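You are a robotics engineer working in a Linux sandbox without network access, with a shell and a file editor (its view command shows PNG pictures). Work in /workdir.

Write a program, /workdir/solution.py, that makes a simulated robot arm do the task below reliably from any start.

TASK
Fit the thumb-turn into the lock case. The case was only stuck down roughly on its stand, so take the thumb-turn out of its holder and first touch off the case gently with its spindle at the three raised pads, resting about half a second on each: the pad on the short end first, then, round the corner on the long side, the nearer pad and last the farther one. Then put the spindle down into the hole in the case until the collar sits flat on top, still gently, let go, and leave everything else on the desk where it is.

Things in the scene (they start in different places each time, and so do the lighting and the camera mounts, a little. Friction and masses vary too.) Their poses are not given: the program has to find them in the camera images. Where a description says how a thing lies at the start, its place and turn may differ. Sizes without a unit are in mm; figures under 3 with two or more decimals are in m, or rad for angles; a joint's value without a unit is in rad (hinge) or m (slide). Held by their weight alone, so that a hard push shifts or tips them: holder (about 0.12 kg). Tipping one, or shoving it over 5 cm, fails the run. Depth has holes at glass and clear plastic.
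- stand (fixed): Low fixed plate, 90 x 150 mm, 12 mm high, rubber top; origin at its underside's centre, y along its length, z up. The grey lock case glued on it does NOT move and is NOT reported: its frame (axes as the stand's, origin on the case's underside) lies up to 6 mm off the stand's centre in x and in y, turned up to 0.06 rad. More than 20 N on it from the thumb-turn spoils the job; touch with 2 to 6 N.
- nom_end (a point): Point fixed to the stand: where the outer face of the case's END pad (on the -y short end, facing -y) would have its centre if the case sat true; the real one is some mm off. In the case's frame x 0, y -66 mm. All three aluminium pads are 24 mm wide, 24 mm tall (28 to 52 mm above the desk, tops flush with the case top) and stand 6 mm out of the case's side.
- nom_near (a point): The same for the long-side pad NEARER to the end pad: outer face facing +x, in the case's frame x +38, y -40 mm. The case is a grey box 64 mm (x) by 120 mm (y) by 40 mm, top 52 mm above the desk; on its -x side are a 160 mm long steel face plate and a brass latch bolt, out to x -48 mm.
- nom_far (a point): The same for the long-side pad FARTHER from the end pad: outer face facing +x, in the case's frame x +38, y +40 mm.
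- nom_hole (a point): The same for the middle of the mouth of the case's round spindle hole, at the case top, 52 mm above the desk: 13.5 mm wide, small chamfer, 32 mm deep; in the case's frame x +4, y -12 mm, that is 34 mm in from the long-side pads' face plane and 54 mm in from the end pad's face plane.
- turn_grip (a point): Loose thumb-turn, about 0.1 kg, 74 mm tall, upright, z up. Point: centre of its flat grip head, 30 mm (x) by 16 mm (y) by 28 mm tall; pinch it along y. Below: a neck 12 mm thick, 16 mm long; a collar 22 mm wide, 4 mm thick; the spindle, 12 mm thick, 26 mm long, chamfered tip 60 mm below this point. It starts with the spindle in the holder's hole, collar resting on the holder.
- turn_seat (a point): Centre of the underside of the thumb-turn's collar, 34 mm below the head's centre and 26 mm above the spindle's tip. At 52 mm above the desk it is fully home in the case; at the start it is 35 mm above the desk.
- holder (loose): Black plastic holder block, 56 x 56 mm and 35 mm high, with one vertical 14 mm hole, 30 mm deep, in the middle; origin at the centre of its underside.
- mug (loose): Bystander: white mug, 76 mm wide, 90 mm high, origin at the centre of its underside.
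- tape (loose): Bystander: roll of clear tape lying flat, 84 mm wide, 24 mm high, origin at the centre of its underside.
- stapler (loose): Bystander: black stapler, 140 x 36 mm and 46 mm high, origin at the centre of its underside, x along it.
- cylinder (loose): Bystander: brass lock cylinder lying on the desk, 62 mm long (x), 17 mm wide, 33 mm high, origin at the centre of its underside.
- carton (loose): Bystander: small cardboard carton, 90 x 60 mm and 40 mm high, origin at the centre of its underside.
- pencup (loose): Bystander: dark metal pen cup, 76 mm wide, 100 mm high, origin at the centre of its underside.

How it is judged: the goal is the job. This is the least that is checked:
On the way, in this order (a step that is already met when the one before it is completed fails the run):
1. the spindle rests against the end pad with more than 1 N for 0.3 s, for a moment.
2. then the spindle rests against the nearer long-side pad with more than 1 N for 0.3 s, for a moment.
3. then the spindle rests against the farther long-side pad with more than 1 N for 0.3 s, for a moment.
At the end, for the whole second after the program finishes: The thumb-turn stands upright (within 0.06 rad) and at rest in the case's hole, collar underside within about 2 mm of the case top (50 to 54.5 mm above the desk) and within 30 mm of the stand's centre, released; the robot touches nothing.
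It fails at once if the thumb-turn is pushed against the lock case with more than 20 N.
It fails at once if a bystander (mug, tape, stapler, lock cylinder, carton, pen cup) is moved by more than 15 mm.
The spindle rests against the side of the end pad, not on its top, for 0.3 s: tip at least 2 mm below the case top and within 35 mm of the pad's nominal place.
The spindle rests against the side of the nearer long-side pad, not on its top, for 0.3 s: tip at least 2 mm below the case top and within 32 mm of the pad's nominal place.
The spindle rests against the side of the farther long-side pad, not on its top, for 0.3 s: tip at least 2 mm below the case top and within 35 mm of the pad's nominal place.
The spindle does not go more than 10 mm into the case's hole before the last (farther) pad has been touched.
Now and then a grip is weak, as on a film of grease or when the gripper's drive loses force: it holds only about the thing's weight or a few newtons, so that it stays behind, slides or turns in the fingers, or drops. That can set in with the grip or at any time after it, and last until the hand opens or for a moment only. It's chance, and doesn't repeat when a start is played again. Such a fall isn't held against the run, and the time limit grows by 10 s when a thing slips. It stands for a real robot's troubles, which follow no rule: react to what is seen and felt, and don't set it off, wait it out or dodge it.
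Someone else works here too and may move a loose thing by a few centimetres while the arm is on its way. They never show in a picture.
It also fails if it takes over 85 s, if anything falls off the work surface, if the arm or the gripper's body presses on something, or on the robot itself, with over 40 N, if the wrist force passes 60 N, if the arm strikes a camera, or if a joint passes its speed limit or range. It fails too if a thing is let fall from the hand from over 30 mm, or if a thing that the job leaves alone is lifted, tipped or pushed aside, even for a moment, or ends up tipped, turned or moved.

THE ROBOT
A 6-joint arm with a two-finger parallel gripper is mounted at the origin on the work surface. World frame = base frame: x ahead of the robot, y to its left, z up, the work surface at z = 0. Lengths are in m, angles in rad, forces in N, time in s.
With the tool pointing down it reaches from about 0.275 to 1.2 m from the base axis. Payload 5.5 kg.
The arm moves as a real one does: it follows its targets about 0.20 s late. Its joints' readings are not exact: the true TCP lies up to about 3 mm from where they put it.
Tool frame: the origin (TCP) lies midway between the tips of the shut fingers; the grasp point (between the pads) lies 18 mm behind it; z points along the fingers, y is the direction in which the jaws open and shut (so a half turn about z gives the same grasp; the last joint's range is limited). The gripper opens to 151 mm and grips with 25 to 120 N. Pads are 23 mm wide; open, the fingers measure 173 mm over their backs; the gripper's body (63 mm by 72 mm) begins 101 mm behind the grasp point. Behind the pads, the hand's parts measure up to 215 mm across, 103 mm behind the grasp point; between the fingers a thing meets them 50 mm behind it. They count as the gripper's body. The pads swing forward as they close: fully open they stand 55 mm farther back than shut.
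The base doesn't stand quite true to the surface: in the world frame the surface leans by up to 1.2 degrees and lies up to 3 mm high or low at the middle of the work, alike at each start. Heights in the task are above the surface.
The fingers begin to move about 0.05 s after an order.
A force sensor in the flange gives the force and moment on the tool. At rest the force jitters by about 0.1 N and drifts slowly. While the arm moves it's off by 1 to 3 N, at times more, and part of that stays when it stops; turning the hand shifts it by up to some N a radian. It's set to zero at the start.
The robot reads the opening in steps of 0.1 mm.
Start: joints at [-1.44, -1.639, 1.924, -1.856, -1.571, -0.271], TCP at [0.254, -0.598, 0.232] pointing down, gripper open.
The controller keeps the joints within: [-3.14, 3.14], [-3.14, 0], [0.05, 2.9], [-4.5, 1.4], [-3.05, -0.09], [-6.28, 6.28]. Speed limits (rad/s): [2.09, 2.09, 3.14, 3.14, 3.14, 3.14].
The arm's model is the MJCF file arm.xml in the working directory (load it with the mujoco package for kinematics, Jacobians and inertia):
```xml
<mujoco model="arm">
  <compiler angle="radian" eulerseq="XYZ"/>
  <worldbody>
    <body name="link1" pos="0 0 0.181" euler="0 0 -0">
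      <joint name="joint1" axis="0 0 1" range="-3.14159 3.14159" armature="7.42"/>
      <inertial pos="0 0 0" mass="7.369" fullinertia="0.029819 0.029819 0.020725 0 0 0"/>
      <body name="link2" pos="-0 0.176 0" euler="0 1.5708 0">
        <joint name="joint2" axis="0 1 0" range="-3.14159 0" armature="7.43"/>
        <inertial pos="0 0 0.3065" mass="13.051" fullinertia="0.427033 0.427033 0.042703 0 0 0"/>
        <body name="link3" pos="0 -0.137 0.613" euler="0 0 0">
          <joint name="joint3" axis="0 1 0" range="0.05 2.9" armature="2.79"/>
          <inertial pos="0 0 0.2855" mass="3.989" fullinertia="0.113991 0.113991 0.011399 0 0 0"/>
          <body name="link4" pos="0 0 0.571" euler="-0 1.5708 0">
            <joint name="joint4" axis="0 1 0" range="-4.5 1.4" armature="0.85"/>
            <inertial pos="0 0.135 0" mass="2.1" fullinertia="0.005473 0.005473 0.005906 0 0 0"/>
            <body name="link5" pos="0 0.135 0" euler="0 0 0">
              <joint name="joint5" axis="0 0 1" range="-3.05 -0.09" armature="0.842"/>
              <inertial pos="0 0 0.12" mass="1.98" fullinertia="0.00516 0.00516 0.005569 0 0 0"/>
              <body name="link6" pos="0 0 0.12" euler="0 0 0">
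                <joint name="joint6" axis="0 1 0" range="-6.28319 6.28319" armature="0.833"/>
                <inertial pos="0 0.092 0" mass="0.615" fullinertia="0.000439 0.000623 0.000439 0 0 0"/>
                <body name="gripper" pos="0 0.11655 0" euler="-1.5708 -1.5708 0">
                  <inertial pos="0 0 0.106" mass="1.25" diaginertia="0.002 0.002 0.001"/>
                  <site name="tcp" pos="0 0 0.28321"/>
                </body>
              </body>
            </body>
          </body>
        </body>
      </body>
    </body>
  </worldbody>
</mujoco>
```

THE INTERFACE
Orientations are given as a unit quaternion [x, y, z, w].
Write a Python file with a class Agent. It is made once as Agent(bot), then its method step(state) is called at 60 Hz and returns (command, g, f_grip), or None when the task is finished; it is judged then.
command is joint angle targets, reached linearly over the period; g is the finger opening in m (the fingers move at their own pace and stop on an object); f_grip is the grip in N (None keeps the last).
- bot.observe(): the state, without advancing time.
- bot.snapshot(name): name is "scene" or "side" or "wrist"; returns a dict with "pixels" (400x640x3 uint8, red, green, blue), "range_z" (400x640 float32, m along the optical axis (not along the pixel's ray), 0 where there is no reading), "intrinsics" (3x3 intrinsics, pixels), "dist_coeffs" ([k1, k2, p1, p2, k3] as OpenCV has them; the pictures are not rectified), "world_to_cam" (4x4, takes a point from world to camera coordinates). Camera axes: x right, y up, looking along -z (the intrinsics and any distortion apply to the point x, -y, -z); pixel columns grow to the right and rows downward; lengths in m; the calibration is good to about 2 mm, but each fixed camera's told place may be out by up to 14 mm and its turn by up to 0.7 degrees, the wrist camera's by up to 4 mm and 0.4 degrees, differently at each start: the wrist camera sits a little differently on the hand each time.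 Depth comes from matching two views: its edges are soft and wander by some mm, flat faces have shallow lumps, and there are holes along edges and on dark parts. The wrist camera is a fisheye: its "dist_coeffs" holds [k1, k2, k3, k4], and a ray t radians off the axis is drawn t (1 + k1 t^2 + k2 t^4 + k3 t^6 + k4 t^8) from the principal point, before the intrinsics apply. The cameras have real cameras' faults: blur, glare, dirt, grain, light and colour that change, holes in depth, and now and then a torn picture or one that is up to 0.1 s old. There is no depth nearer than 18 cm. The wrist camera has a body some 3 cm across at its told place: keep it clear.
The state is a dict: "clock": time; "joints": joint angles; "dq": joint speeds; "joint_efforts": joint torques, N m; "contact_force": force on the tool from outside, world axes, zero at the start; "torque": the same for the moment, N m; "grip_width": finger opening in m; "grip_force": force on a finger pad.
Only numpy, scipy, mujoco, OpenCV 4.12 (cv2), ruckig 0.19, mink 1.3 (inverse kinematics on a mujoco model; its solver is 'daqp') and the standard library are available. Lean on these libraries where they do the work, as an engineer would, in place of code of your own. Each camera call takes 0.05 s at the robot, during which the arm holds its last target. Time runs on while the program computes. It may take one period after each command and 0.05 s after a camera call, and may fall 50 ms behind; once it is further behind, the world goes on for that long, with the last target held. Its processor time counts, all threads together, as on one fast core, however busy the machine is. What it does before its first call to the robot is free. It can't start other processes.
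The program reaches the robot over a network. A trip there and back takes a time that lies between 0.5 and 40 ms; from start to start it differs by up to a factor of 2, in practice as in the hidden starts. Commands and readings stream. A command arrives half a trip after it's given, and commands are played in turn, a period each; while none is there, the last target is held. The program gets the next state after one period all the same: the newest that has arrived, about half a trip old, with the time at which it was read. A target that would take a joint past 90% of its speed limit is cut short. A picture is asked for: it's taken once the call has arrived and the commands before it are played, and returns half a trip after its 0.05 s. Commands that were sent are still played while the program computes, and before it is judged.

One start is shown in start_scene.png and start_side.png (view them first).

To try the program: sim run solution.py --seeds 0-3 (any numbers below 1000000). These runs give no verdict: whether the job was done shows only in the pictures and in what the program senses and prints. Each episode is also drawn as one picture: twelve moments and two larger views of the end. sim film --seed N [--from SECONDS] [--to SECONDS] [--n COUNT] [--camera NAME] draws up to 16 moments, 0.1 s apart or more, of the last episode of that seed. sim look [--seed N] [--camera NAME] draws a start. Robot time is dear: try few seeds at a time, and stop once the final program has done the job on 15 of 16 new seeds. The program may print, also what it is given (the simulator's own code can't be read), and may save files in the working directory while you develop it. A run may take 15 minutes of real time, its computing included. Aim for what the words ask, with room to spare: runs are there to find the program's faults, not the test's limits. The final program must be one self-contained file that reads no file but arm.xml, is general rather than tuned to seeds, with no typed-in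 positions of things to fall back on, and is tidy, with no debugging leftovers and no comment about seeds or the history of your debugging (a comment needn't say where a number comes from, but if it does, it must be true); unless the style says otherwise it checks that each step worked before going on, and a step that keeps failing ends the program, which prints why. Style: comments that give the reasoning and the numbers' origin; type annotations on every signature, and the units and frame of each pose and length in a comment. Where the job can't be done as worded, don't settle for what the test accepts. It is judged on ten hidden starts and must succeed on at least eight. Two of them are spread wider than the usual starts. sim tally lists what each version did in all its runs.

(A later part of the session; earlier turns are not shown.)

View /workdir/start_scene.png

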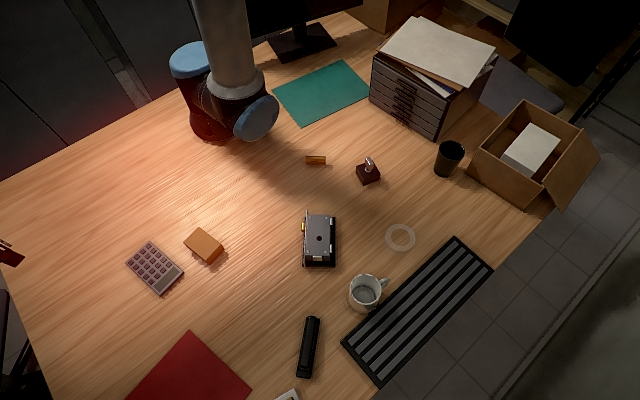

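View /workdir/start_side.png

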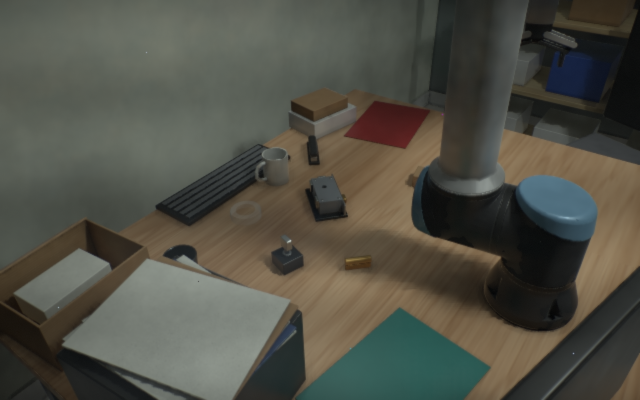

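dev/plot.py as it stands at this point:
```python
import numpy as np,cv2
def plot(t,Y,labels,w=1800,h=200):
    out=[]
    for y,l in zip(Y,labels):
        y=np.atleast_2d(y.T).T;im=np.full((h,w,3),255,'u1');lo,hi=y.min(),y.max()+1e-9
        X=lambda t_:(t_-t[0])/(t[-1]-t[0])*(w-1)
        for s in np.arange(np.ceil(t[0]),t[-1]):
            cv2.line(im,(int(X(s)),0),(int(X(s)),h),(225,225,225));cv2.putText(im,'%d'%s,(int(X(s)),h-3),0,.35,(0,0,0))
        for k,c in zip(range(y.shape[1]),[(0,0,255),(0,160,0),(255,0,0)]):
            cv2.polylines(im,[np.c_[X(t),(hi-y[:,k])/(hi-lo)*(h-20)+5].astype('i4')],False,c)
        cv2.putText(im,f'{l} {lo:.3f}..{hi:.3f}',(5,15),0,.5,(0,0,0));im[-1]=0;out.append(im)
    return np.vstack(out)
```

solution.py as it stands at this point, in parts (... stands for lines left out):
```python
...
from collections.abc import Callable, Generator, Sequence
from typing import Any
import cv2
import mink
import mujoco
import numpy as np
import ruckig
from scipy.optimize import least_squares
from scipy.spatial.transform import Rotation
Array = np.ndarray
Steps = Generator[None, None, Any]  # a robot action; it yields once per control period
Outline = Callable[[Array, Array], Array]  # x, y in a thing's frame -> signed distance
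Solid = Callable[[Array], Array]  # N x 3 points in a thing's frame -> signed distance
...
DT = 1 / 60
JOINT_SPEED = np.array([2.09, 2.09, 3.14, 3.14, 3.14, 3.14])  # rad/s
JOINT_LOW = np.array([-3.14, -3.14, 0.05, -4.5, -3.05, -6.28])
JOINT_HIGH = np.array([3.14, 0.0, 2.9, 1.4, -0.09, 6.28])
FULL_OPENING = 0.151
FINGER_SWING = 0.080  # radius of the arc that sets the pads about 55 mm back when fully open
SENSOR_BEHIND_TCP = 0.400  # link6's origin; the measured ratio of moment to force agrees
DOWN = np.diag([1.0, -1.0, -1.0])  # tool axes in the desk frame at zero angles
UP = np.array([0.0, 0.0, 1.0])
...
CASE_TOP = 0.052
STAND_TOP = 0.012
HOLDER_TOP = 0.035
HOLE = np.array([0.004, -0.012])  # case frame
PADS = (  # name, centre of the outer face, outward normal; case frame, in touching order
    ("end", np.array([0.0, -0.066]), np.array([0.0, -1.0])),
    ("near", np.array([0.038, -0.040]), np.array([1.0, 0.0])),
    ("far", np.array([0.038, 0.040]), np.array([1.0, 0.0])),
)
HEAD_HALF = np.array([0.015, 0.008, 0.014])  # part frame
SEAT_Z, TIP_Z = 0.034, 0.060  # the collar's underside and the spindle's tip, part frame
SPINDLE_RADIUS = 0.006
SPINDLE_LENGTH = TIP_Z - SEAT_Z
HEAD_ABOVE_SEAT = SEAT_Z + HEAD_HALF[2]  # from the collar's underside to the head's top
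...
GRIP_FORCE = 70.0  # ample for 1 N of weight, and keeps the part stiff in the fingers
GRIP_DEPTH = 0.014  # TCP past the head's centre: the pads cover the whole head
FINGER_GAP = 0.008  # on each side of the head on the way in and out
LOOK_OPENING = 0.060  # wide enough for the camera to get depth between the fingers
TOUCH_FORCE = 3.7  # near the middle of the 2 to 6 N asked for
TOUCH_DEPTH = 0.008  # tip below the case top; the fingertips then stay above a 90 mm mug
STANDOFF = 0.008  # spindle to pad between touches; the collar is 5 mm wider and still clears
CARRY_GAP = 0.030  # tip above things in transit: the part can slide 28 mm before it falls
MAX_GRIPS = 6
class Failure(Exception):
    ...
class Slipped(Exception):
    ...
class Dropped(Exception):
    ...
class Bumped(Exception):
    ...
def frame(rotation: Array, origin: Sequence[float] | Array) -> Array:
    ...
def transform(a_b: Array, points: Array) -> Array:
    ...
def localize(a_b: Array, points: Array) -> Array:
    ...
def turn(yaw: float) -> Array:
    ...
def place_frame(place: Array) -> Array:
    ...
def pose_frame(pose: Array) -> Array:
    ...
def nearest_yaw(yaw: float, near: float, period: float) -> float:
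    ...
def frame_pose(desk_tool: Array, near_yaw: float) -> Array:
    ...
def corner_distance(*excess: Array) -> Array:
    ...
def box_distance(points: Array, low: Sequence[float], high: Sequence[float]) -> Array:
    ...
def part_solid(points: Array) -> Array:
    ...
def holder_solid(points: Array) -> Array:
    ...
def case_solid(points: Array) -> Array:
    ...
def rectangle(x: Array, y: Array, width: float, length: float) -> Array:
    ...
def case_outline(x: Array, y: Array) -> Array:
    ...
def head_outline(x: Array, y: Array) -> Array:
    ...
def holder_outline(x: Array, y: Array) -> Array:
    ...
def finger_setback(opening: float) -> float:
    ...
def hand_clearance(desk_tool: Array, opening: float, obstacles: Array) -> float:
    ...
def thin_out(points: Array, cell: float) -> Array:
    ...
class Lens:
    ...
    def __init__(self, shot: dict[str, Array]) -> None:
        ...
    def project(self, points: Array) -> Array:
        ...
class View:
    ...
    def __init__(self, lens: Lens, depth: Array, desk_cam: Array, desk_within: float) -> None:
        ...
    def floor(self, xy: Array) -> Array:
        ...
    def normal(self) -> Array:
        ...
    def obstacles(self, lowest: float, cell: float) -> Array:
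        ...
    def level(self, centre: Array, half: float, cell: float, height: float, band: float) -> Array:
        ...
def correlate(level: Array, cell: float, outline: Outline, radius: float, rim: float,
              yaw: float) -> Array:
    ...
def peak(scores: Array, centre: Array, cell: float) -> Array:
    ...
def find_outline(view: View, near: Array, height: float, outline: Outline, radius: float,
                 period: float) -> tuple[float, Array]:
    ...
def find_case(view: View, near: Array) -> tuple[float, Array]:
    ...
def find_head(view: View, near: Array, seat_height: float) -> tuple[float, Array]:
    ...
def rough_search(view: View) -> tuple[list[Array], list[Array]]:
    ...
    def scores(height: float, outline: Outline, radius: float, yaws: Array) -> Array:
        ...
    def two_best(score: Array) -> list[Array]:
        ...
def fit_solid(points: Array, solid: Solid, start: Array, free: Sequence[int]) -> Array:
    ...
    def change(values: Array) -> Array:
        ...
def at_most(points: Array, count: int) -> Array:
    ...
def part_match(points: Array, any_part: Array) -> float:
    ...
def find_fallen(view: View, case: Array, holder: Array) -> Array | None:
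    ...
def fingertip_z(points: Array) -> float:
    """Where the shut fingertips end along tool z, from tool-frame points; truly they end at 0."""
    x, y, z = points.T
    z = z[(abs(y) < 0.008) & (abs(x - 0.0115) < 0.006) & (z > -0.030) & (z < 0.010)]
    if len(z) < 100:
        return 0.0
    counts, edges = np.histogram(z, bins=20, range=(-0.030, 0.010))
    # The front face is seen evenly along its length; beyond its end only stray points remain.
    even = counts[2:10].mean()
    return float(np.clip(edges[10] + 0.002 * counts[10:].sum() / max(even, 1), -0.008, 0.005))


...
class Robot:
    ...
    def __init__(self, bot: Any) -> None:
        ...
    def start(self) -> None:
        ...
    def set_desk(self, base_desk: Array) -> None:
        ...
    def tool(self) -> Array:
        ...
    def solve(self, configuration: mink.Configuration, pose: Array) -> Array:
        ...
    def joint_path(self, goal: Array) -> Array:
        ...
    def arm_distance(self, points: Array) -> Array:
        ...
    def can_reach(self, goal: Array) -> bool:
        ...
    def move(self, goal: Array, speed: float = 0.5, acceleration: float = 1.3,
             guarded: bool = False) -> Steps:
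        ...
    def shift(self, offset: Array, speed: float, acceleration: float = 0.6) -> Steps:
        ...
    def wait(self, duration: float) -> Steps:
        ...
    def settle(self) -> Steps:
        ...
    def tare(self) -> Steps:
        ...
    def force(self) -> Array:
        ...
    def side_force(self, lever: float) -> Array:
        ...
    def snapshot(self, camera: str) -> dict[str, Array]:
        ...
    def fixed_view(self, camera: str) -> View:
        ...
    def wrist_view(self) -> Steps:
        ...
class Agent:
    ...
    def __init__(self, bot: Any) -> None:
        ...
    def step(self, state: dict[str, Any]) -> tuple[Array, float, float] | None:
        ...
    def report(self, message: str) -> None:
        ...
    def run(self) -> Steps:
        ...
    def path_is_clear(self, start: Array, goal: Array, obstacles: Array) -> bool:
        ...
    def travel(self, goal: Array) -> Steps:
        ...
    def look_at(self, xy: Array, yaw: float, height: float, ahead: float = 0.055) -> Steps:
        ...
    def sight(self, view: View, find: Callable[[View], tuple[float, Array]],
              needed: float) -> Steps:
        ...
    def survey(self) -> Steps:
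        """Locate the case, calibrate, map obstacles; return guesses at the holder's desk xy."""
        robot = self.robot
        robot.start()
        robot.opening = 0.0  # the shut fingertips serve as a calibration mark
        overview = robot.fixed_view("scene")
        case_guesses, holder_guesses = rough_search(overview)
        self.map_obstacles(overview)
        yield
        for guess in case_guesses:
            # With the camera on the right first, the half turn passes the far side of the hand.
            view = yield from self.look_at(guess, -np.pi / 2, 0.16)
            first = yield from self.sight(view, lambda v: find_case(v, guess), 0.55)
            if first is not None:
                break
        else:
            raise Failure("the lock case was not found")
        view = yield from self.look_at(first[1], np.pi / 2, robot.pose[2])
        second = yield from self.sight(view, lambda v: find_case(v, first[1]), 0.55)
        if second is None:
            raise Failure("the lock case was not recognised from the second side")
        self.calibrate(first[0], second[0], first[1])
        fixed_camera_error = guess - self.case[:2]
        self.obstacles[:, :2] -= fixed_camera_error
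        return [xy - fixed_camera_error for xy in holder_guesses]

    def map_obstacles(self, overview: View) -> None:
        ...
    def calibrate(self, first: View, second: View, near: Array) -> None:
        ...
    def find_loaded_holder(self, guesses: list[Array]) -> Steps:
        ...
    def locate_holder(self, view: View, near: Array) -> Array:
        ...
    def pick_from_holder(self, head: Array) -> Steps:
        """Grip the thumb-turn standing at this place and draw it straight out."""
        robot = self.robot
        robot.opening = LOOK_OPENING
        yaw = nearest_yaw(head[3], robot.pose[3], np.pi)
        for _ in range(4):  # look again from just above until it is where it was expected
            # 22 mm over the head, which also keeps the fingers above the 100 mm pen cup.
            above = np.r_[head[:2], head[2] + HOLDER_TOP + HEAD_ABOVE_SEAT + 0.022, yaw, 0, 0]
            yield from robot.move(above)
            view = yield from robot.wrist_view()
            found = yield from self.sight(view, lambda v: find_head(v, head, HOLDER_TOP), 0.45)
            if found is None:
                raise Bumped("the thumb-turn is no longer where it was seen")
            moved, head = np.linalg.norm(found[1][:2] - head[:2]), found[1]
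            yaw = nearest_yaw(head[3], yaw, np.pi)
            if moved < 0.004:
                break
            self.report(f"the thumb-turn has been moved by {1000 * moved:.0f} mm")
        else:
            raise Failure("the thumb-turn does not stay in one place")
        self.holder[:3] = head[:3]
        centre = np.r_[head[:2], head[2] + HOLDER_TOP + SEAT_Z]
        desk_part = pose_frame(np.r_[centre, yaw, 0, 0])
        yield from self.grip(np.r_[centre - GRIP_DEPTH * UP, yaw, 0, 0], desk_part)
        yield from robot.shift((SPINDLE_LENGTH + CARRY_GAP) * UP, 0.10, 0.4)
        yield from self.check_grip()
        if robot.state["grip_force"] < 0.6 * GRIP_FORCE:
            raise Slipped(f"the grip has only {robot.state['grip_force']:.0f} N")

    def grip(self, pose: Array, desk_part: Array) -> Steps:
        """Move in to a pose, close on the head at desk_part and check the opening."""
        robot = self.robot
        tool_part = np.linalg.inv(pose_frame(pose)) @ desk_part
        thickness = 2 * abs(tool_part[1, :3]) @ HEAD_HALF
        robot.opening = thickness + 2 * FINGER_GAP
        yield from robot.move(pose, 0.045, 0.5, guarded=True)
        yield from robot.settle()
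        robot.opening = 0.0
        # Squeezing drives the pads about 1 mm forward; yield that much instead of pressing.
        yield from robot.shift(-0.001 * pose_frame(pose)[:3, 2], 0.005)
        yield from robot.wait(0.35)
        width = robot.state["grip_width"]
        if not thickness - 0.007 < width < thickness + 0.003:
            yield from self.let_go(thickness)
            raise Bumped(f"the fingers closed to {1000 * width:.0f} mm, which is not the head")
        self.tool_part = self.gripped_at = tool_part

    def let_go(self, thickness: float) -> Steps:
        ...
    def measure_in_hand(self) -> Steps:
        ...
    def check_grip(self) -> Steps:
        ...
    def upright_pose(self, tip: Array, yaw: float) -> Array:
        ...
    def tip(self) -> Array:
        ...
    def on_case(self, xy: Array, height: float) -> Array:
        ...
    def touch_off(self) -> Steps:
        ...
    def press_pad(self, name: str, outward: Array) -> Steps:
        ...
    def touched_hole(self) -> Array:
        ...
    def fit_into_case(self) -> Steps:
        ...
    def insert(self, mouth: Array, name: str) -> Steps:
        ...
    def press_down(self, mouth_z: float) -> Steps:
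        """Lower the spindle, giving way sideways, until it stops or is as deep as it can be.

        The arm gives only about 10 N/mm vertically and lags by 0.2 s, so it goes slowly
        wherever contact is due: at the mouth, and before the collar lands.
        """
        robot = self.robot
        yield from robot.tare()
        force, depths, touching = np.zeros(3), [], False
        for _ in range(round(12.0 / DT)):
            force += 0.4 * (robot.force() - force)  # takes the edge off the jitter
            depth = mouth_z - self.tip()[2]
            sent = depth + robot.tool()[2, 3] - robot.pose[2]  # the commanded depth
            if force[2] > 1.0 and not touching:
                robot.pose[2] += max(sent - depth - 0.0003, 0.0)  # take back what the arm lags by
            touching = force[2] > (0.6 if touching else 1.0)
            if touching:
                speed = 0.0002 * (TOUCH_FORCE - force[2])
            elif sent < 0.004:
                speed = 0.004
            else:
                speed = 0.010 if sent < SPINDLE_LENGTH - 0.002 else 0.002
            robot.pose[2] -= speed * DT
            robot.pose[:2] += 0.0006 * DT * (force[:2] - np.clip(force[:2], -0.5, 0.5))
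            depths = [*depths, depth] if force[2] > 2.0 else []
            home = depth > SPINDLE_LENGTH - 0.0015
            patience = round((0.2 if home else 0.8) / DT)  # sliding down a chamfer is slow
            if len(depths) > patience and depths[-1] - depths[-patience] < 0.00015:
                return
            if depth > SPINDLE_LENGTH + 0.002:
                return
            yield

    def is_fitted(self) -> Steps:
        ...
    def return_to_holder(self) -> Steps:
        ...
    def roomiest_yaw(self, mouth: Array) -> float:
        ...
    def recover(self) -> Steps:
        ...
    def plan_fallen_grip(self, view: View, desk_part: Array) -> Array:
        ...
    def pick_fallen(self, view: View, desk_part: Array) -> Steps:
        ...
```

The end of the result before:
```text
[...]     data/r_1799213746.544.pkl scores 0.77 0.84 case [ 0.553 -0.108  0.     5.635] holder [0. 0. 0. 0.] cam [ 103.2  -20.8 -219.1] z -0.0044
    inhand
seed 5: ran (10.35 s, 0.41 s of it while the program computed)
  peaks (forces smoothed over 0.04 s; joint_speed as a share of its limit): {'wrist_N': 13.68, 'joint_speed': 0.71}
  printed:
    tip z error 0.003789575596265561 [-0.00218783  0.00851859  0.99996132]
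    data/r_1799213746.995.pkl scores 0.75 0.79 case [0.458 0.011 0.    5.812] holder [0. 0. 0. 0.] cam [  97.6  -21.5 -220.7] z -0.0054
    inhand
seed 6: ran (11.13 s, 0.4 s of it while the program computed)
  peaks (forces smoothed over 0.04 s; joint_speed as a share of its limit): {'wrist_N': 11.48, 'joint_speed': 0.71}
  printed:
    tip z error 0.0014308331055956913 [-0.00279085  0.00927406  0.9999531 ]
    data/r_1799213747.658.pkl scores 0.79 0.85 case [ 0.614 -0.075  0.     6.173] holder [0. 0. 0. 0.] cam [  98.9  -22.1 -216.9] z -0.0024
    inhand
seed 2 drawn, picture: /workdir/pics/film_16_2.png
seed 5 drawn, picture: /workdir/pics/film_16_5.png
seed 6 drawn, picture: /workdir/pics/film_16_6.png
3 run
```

```bash
cd /workdir; python - <<'E'
s=open('solution.py').read()
s=s.replace("""    return float(np.clip(edges[10] + 0.002 * counts[10:].sum() / max(even, 1), -0.008, 0.005))""","""    seen_end = edges[10] + 0.002 * counts[10:].sum() / max(even, 1)
    # Depth loses the last 3 mm of an edge, as measured by touching the case with the tips.
    return float(np.clip(seen_end + 0.003, -0.005, 0.005))""")
open('solution.py','w').write(s)
E
cat solution.py dev/hook.py > dev/full.py; sim run dev/full.py --seeds 11,20-22
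```

```text
seed 11: ran (41.75 s, 0.42 s of it while the program computed)
  peaks (forces smoothed over 0.04 s; joint_speed as a share of its limit): {'wrist_N': 12.22, 'joint_speed': 0.71}
  printed:
     19.2 s  rested on the end pad with 3.0 N
     24.4 s  rested on the near pad with 3.0 N
     28.9 s  rested on the far pad with 3.0 N
     29.8 s  touch-vision [-0.37  0.46]
     38.4 s  seated in the case, spindle 27.1 mm in
     40.4 s  done: the thumb-turn is seated in the case
    data/r_1799213801.175.pkl scores 0.78 0.86 0.67 0.73 0.75 case [ 0.613 -0.013  0.     0.374] holder [0.414 0.241 0.    1.037] cam [ 101.1  -21.6 -222.6] z -0.0016
    inhand (-1.8 -12.5 0.01) (-1.8 -12.5 0.01) (-1.6 -12.5 0.01) (-1.8 -12.6 0.01) (-1.7 -12.5 0.01) (-1.6 -12.5 0.01) (-1.7 -12.6 0.01)
seed 20: ran (41.09 s, 0.4 s of it while the program computed)
  peaks (forces smoothed over 0.04 s; joint_speed as a share of its limit): {'wrist_N': 9.88, 'joint_speed': 0.71}
  printed:
     19.0 s  rested on the end pad with 3.1 N
     24.2 s  rested on the near pad with 3.0 N
     28.4 s  rested on the far pad with 3.0 N
     29.3 s  touch-vision [0.   0.52]
     37.7 s  seated in the case, spindle 26.7 mm in
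     39.7 s  done: the thumb-turn is seated in the case
    data/r_1799213800.714.pkl scores 0.77 0.84 0.66 0.69 0.74 case [ 0.645 -0.163  0.     6.212] holder [0.49  0.301 0.    1.314] cam [  99.1  -21.7 -220.8] z -0.0005
    inhand (-1.1 -12.8 0.00) (-1.3 -12.8 0.01) (-1.1 -12.7 -0.00) (-1.3 -12.8 0.01) (-1.3 -12.7 0.00) (-1.2 -12.7 0.01) (-1.2 -12.7 0.00)
seed 21: ran (40.23 s, 0.42 s of it while the program computed)
  peaks (forces smoothed over 0.04 s; joint_speed as a share of its limit): {'wrist_N': 8.74, 'joint_speed': 0.71}
  printed:
     18.2 s  rested on the end pad with 3.2 N
     23.4 s  rested on the near pad with 3.0 N
     27.9 s  rested on the far pad with 3.0 N
     28.8 s  touch-vision [-0.27  0.03]
     36.8 s  seated in the case, spindle 26.0 mm in
     38.9 s  done: the thumb-turn is seated in the case
    data/r_1799213798.844.pkl scores 0.74 0.86 0.69 0.69 0.74 case [ 0.45  -0.002  0.     0.013] holder [ 0.654  0.206 -0.001  0.11 ] cam [  98.   -20.7 -221.5] z -0.0024
    inhand (-1.9 -13.2 0.01) (-1.7 -13.1 0.01) (-1.7 -13.2 0.01) (-1.6 -13.2 0.01) (-1.8 -13.2 0.01) (-1.7 -13.2 0.01) (-1.9 -13.2 0.00)
seed 22: ran (40.38 s, 0.4 s of it while the program computed)
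  peaks (forces smoothed over 0.04 s; joint_speed as a share of its limit): {'wrist_N': 10.06, 'joint_speed': 0.71}
  printed:
     18.2 s  rested on the end pad with 3.0 N
     23.4 s  rested on the near pad with 3.1 N
     27.8 s  rested on the far pad with 3.1 N
     28.7 s  touch-vision [-0.06  0.2 ]
     37.0 s  seated in the case, spindle 26.4 mm in
     39.0 s  done: the thumb-turn is seated in the case
    data/r_1799213799.720.pkl scores 0.73 0.84 0.69 0.73 0.67 case [ 0.609 -0.116  0.     0.25 ] holder [0.501 0.139 0.    1.205] cam [ 100.8  -21.6 -222.6] z -0.0019
    inhand (-1.1 -13.0 0.01) (-1.0 -13.0 0.01) (-1.0 -13.0 0.00) (-1.0 -13.0 -0.00) (-1.1 -13.0 0.01) (-1.0 -13.1 0.01) (-0.9 -13.0 0.01)
seed 11 drawn, picture: /workdir/pics/film_20_11.png
seed 20 drawn, picture: /workdir/pics/film_20_20.png
seed 21 drawn, picture: /workdir/pics/film_20_21.png
seed 22 drawn, picture: /workdir/pics/film_20_22.png
4 run
```

```bash
cd /workdir; cat > dev/pl.py <<'E'
import sys,pickle;sys.path.insert(0,'dev')
from plot import *
o=[]
for f in sys.argv[3:]:
    L=np.array(pickle.load(open(f,'rb'))['log']);L=L[(L[:,0]>float(sys.argv[1]))&(L[:,0]<float(sys.argv[2]))]
    o.append(plot(L[:,0],[L[:,7:10],L[:,10:13],L[:,[3,6]],np.c_[L[:,13]*1000,L[:,14]]],['F','M','z','w,g'],h=170))
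cv2.imwrite('pics/a.png',np.vstack(o))
E
python dev/pl.py 8 42 data/r_1799213801.175.pkl data/r_1799213798.844.pkl
```

View /workdir/pics/a.png

View /workdir/pics/film_20_20.png

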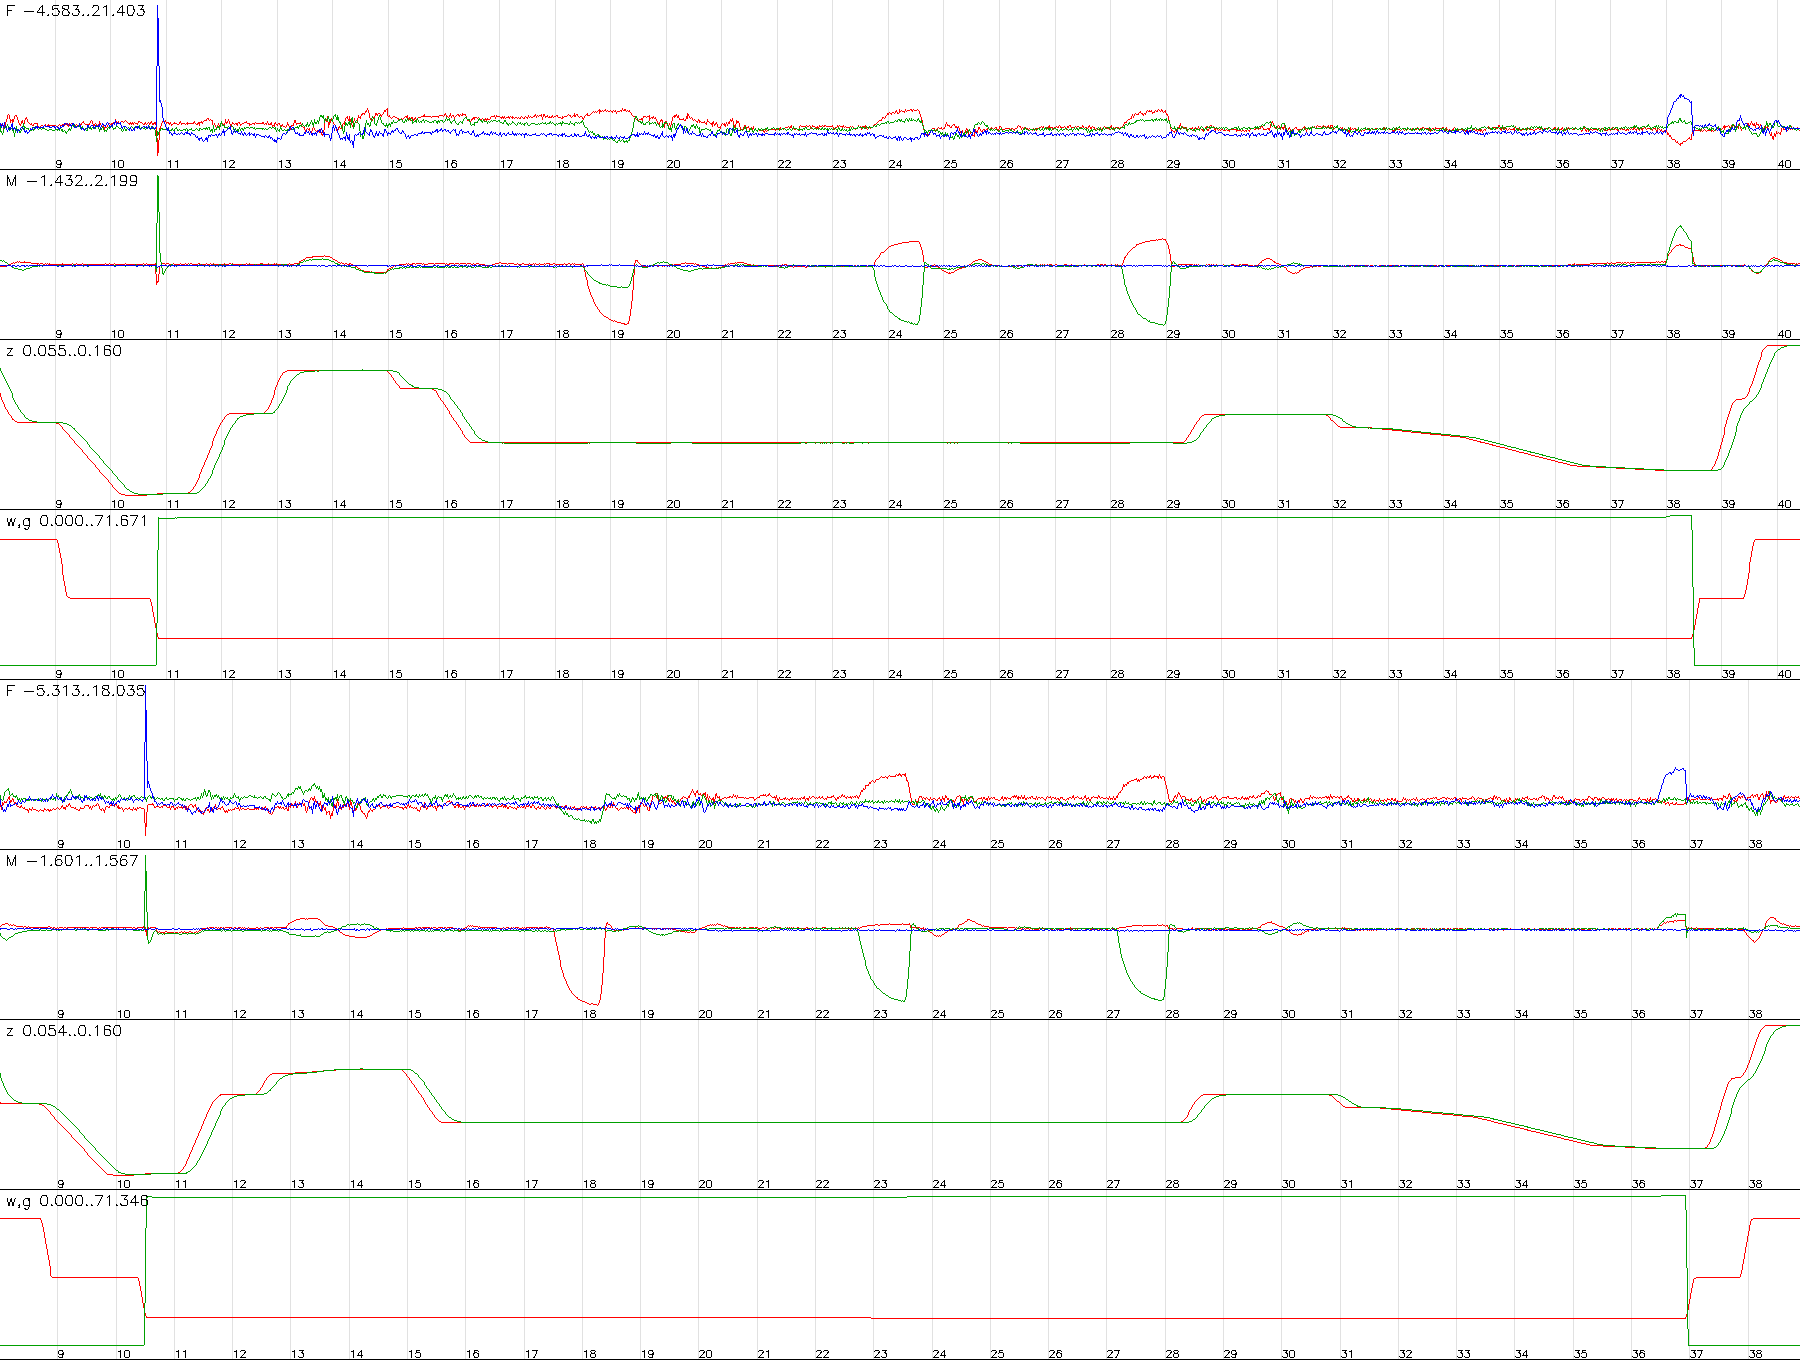

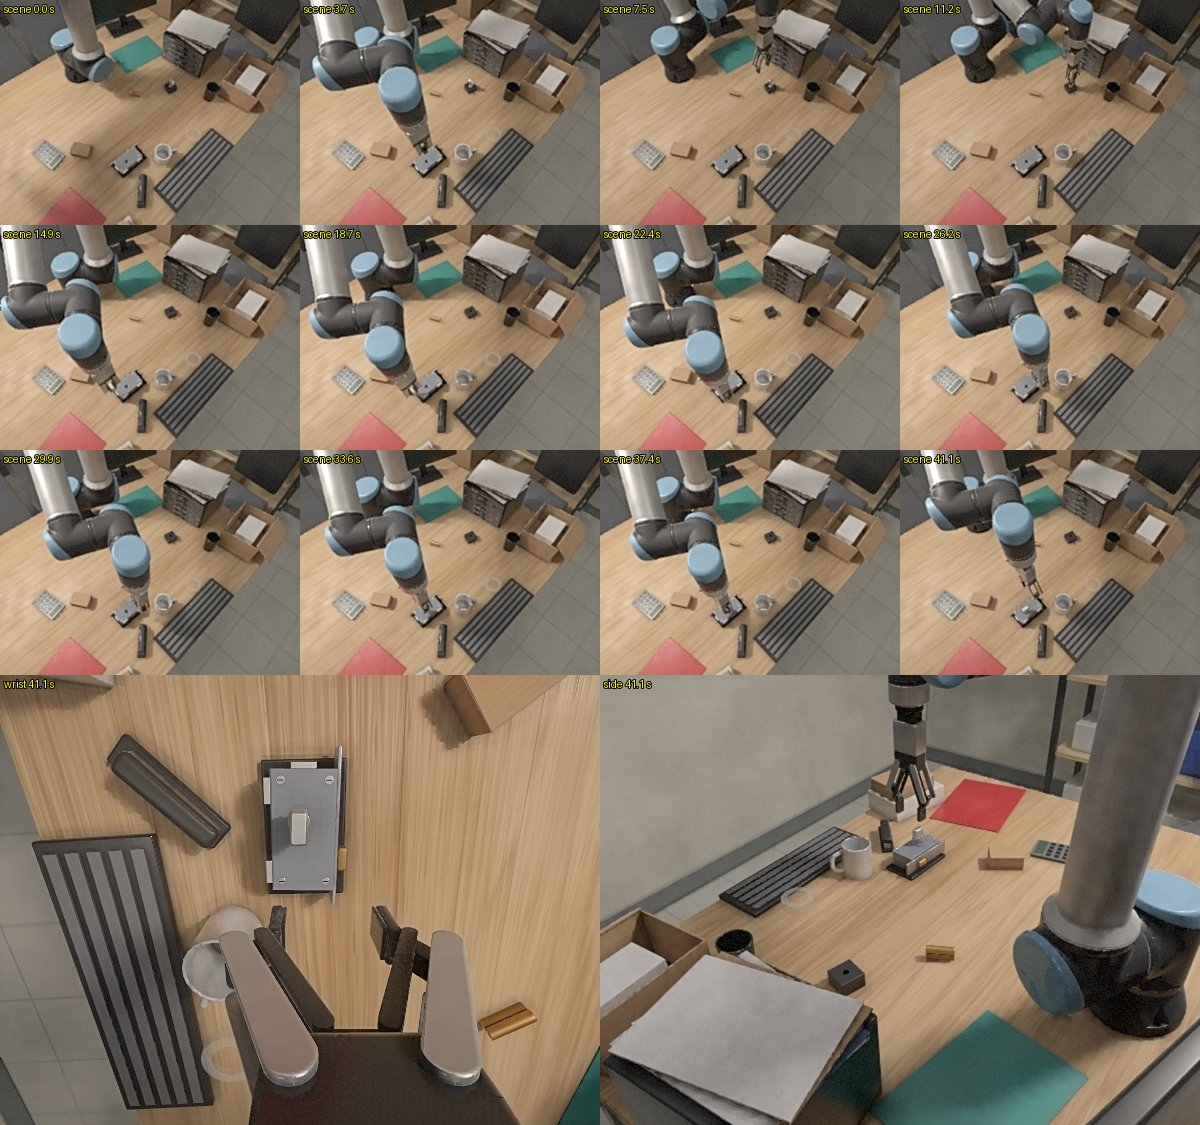

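```bash
cd /workdir; python - <<'E'
s=open('solution.py').read()
def rep(a,b):
    global s
    assert s.count(a)==1,a
    s=s.replace(a,b)
rep("""        robot.opening = 0.0
        # Squeezing drives the pads about 1 mm forward; yield that much instead of pressing.
        yield from robot.shift(-0.001 * pose_frame(pose)[:3, 2], 0.005)
        yield from robot.wait(0.35)
""","""        # Squeezing drives the pads about 1 mm forward, and snapping shut jolts what is below.
        # So the fingers close gradually, and the hand yields that much as they squeeze.
        for opening in np.linspace(robot.opening, thickness - 0.008, round(0.6 / DT)):
            robot.opening = opening
            if opening < thickness + 0.006:
                robot.pose[:3] -= 0.003 * DT * pose_frame(pose)[:3, 2]
            yield
        robot.opening = 0.0
        yield from robot.wait(0.2)
""")
rep("""        self.holder[:3] = head[:3]
        centre = np.r_[head[:2], head[2] + HOLDER_TOP + SEAT_Z]
        desk_part = pose_frame(np.r_[centre, yaw, 0, 0])
""","""        desk_part = pose_frame(np.r_[head[:2], head[2] + HOLDER_TOP + SEAT_Z, yaw, 0, 0])
        # Seen aslant, the outline is drawn towards the camera; the head's end face corrects that.
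        view = found[0]
        points = view.points[view.height > HOLDER_TOP + 0.015]
        points = points[part_solid(localize(desk_part, points)) < 0.003]
        desk_part = fit_solid(at_most(points, 500), part_solid, desk_part, (0, 2))
        centre = desk_part[:3, 3]
        self.holder[:3] = centre - (HOLDER_TOP + SEAT_Z) * UP
""")
rep("speed = 0.010 if sent < SPINDLE_LENGTH - 0.002 else 0.002","speed = 0.010 if sent < SPINDLE_LENGTH - 0.0015 else 0.0013")
open('solution.py','w').write(s)
E
cat > dev/inj.py <<'E'
def _pick():
    for i in range(100):
        try: os.mkdir(f'/tmp/slot/{i}');return i
        except FileExistsError: pass
def inject(s,st,r):
    if s.drop is None: s.drop=dict(k=SC[_pick()%len(SC)],t0=None,held=None);print('scenario',s.drop['k'])
    d=s.drop;n,dt,dur=d['k'];t=st['clock']
    if d['held'] is None and s.tool_part is not None and len(s.contacts)>=n: d['held']=t
    if d['held'] is not None and d['t0'] is None and t>d['held']+dt: d['t0']=t;d['n']=dur
    if d['t0'] is not None and d['n']>0:
        d['n']-=1;return r[0],0.0185 if dur<10 else .024,r[2]
    return r
E
cat > dev/go.sh <<'E'
rm -rf /tmp/slot; mkdir -p /tmp/slot; cat solution.py dev/hook.py dev/inj.py > dev/drop.py; echo "SC=$1" >> dev/drop.py; sim run dev/drop.py --seeds $2
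E
bash dev/go.sh "[(0,.1,20),(0,2.9,20),(1,.8,20),(1,1.5,5)]" 23-26
```

```text
seed 23: ran (49.39 s, 0.41 s of it while the program computed)
  peaks (forces smoothed over 0.04 s; joint_speed as a share of its limit): {'wrist_N': 6.05, 'joint_speed': 0.71}
  printed:
    scenario (0, 2.9, 20)
     12.7 s  the thumb-turn slid 7 mm and turned 0.01 rad
     14.8 s  the thumb-turn left the fingers
     27.2 s  rested on the end pad with 3.0 N
     32.4 s  rested on the near pad with 3.2 N
     36.6 s  rested on the far pad with 3.2 N
     37.5 s  touch-vision [0.02 0.37]
     46.0 s  seated in the case, spindle 26.3 mm in
     48.0 s  done: the thumb-turn is seated in the case
    data/r_1799213890.876.pkl scores 0.74 0.85 0.71 0.70 0.72 0.75 case [0.484 0.026 0.    0.556] holder [ 4.150e-01  2.790e-01 -1.000e-03  1.202e+00] cam [  98.5  -20.8 -219.9] z -0.0019
    inhand (-0.1 -7.4 0.01) (0.0 -7.4 0.01) (0.2 -13.3 0.01) (0.0 -13.3 0.00) (0.2 -13.3 0.01) (0.2 -13.3 0.01) (0.2 -13.4 0.01) (0.0 -13.3 0.01) (0.3 -13.3 0.01)
seed 24: ran (47.38 s, 0.36 s of it while the program computed)
  peaks (forces smoothed over 0.04 s; joint_speed as a share of its limit): {'wrist_N': 6.19, 'joint_speed': 0.71}
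  printed:
    scenario (0, 0.1, 20)
     12.0 s  the thumb-turn left the fingers
     24.7 s  rested on the end pad with 3.0 N
     30.0 s  rested on the near pad with 3.1 N
     34.3 s  rested on the far pad with 3.1 N
     35.2 s  touch-vision [-0.24  0.18]
     44.0 s  seated in the case, spindle 26.7 mm in
     46.0 s  done: the thumb-turn is seated in the case
    data/r_1799213894.249.pkl scores 0.76 0.86 0.70 0.72 0.72 0.70 case [ 0.433 -0.022  0.     0.303] holder [ 0.506  0.236 -0.002  1.147] cam [  96.2  -18.3 -223.6] z -0.0010
    inhand (-0.5 -13.0 0.01) (-0.4 -13.1 0.01) (-0.2 -13.1 0.01) (-0.3 -13.1 0.02) (-0.4 -13.2 0.01) (-0.5 -13.2 0.02) (-0.3 -13.2 0.02)
seed 25: stopped at 30.42 s: the arm or the gripper's body pressed on something with over 40 N (arm upper on monitor_c0) (30.42 s, 0.62 s of it while the program computed)
  peaks (forces smoothed over 0.04 s; joint_speed as a share of its limit): {'wrist_N': 5.47, 'joint_speed': 0.71}
  printed:
    scenario (1, 0.8, 20)
     18.6 s  rested on the end pad with 3.0 N
     19.9 s  the thumb-turn left the fingers
     21.3 s  picking up the fallen thumb-turn
seed 26: ran (22.9 s, 0.6 s of it while the program computed)
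  peaks (forces smoothed over 0.04 s; joint_speed as a share of its limit): {'wrist_N': 5.16, 'joint_speed': 0.71}
  printed:
    scenario (1, 1.5, 5)
     18.1 s  rested on the end pad with 3.4 N
     19.9 s  the thumb-turn left the fingers
     21.3 s  picking up the fallen thumb-turn
     21.3 s  stopped: the fallen thumb-turn lies where the fingers cannot grip it
    data/r_1799213869.628.pkl scores 0.78 0.87 0.72 0.73 case [0.471 0.031 0.    6.031] holder [ 0.578  0.151 -0.001  0.565] cam [ 102.6  -20.8 -221.6] z -0.0018
    inhand (-0.1 -13.1 0.01) (-0.1 -13.2 0.00)
seed 23 drawn, picture: /workdir/pics/film_24_23.png
seed 24 drawn, picture: /workdir/pics/film_24_24.png
seed 25 drawn, picture: /workdir/pics/film_24_25.png
seed 26 drawn, picture: /workdir/pics/film_24_26.png
4 run
```

View /workdir/pics/film_24_25.png

View /workdir/pics/film_24_26.png

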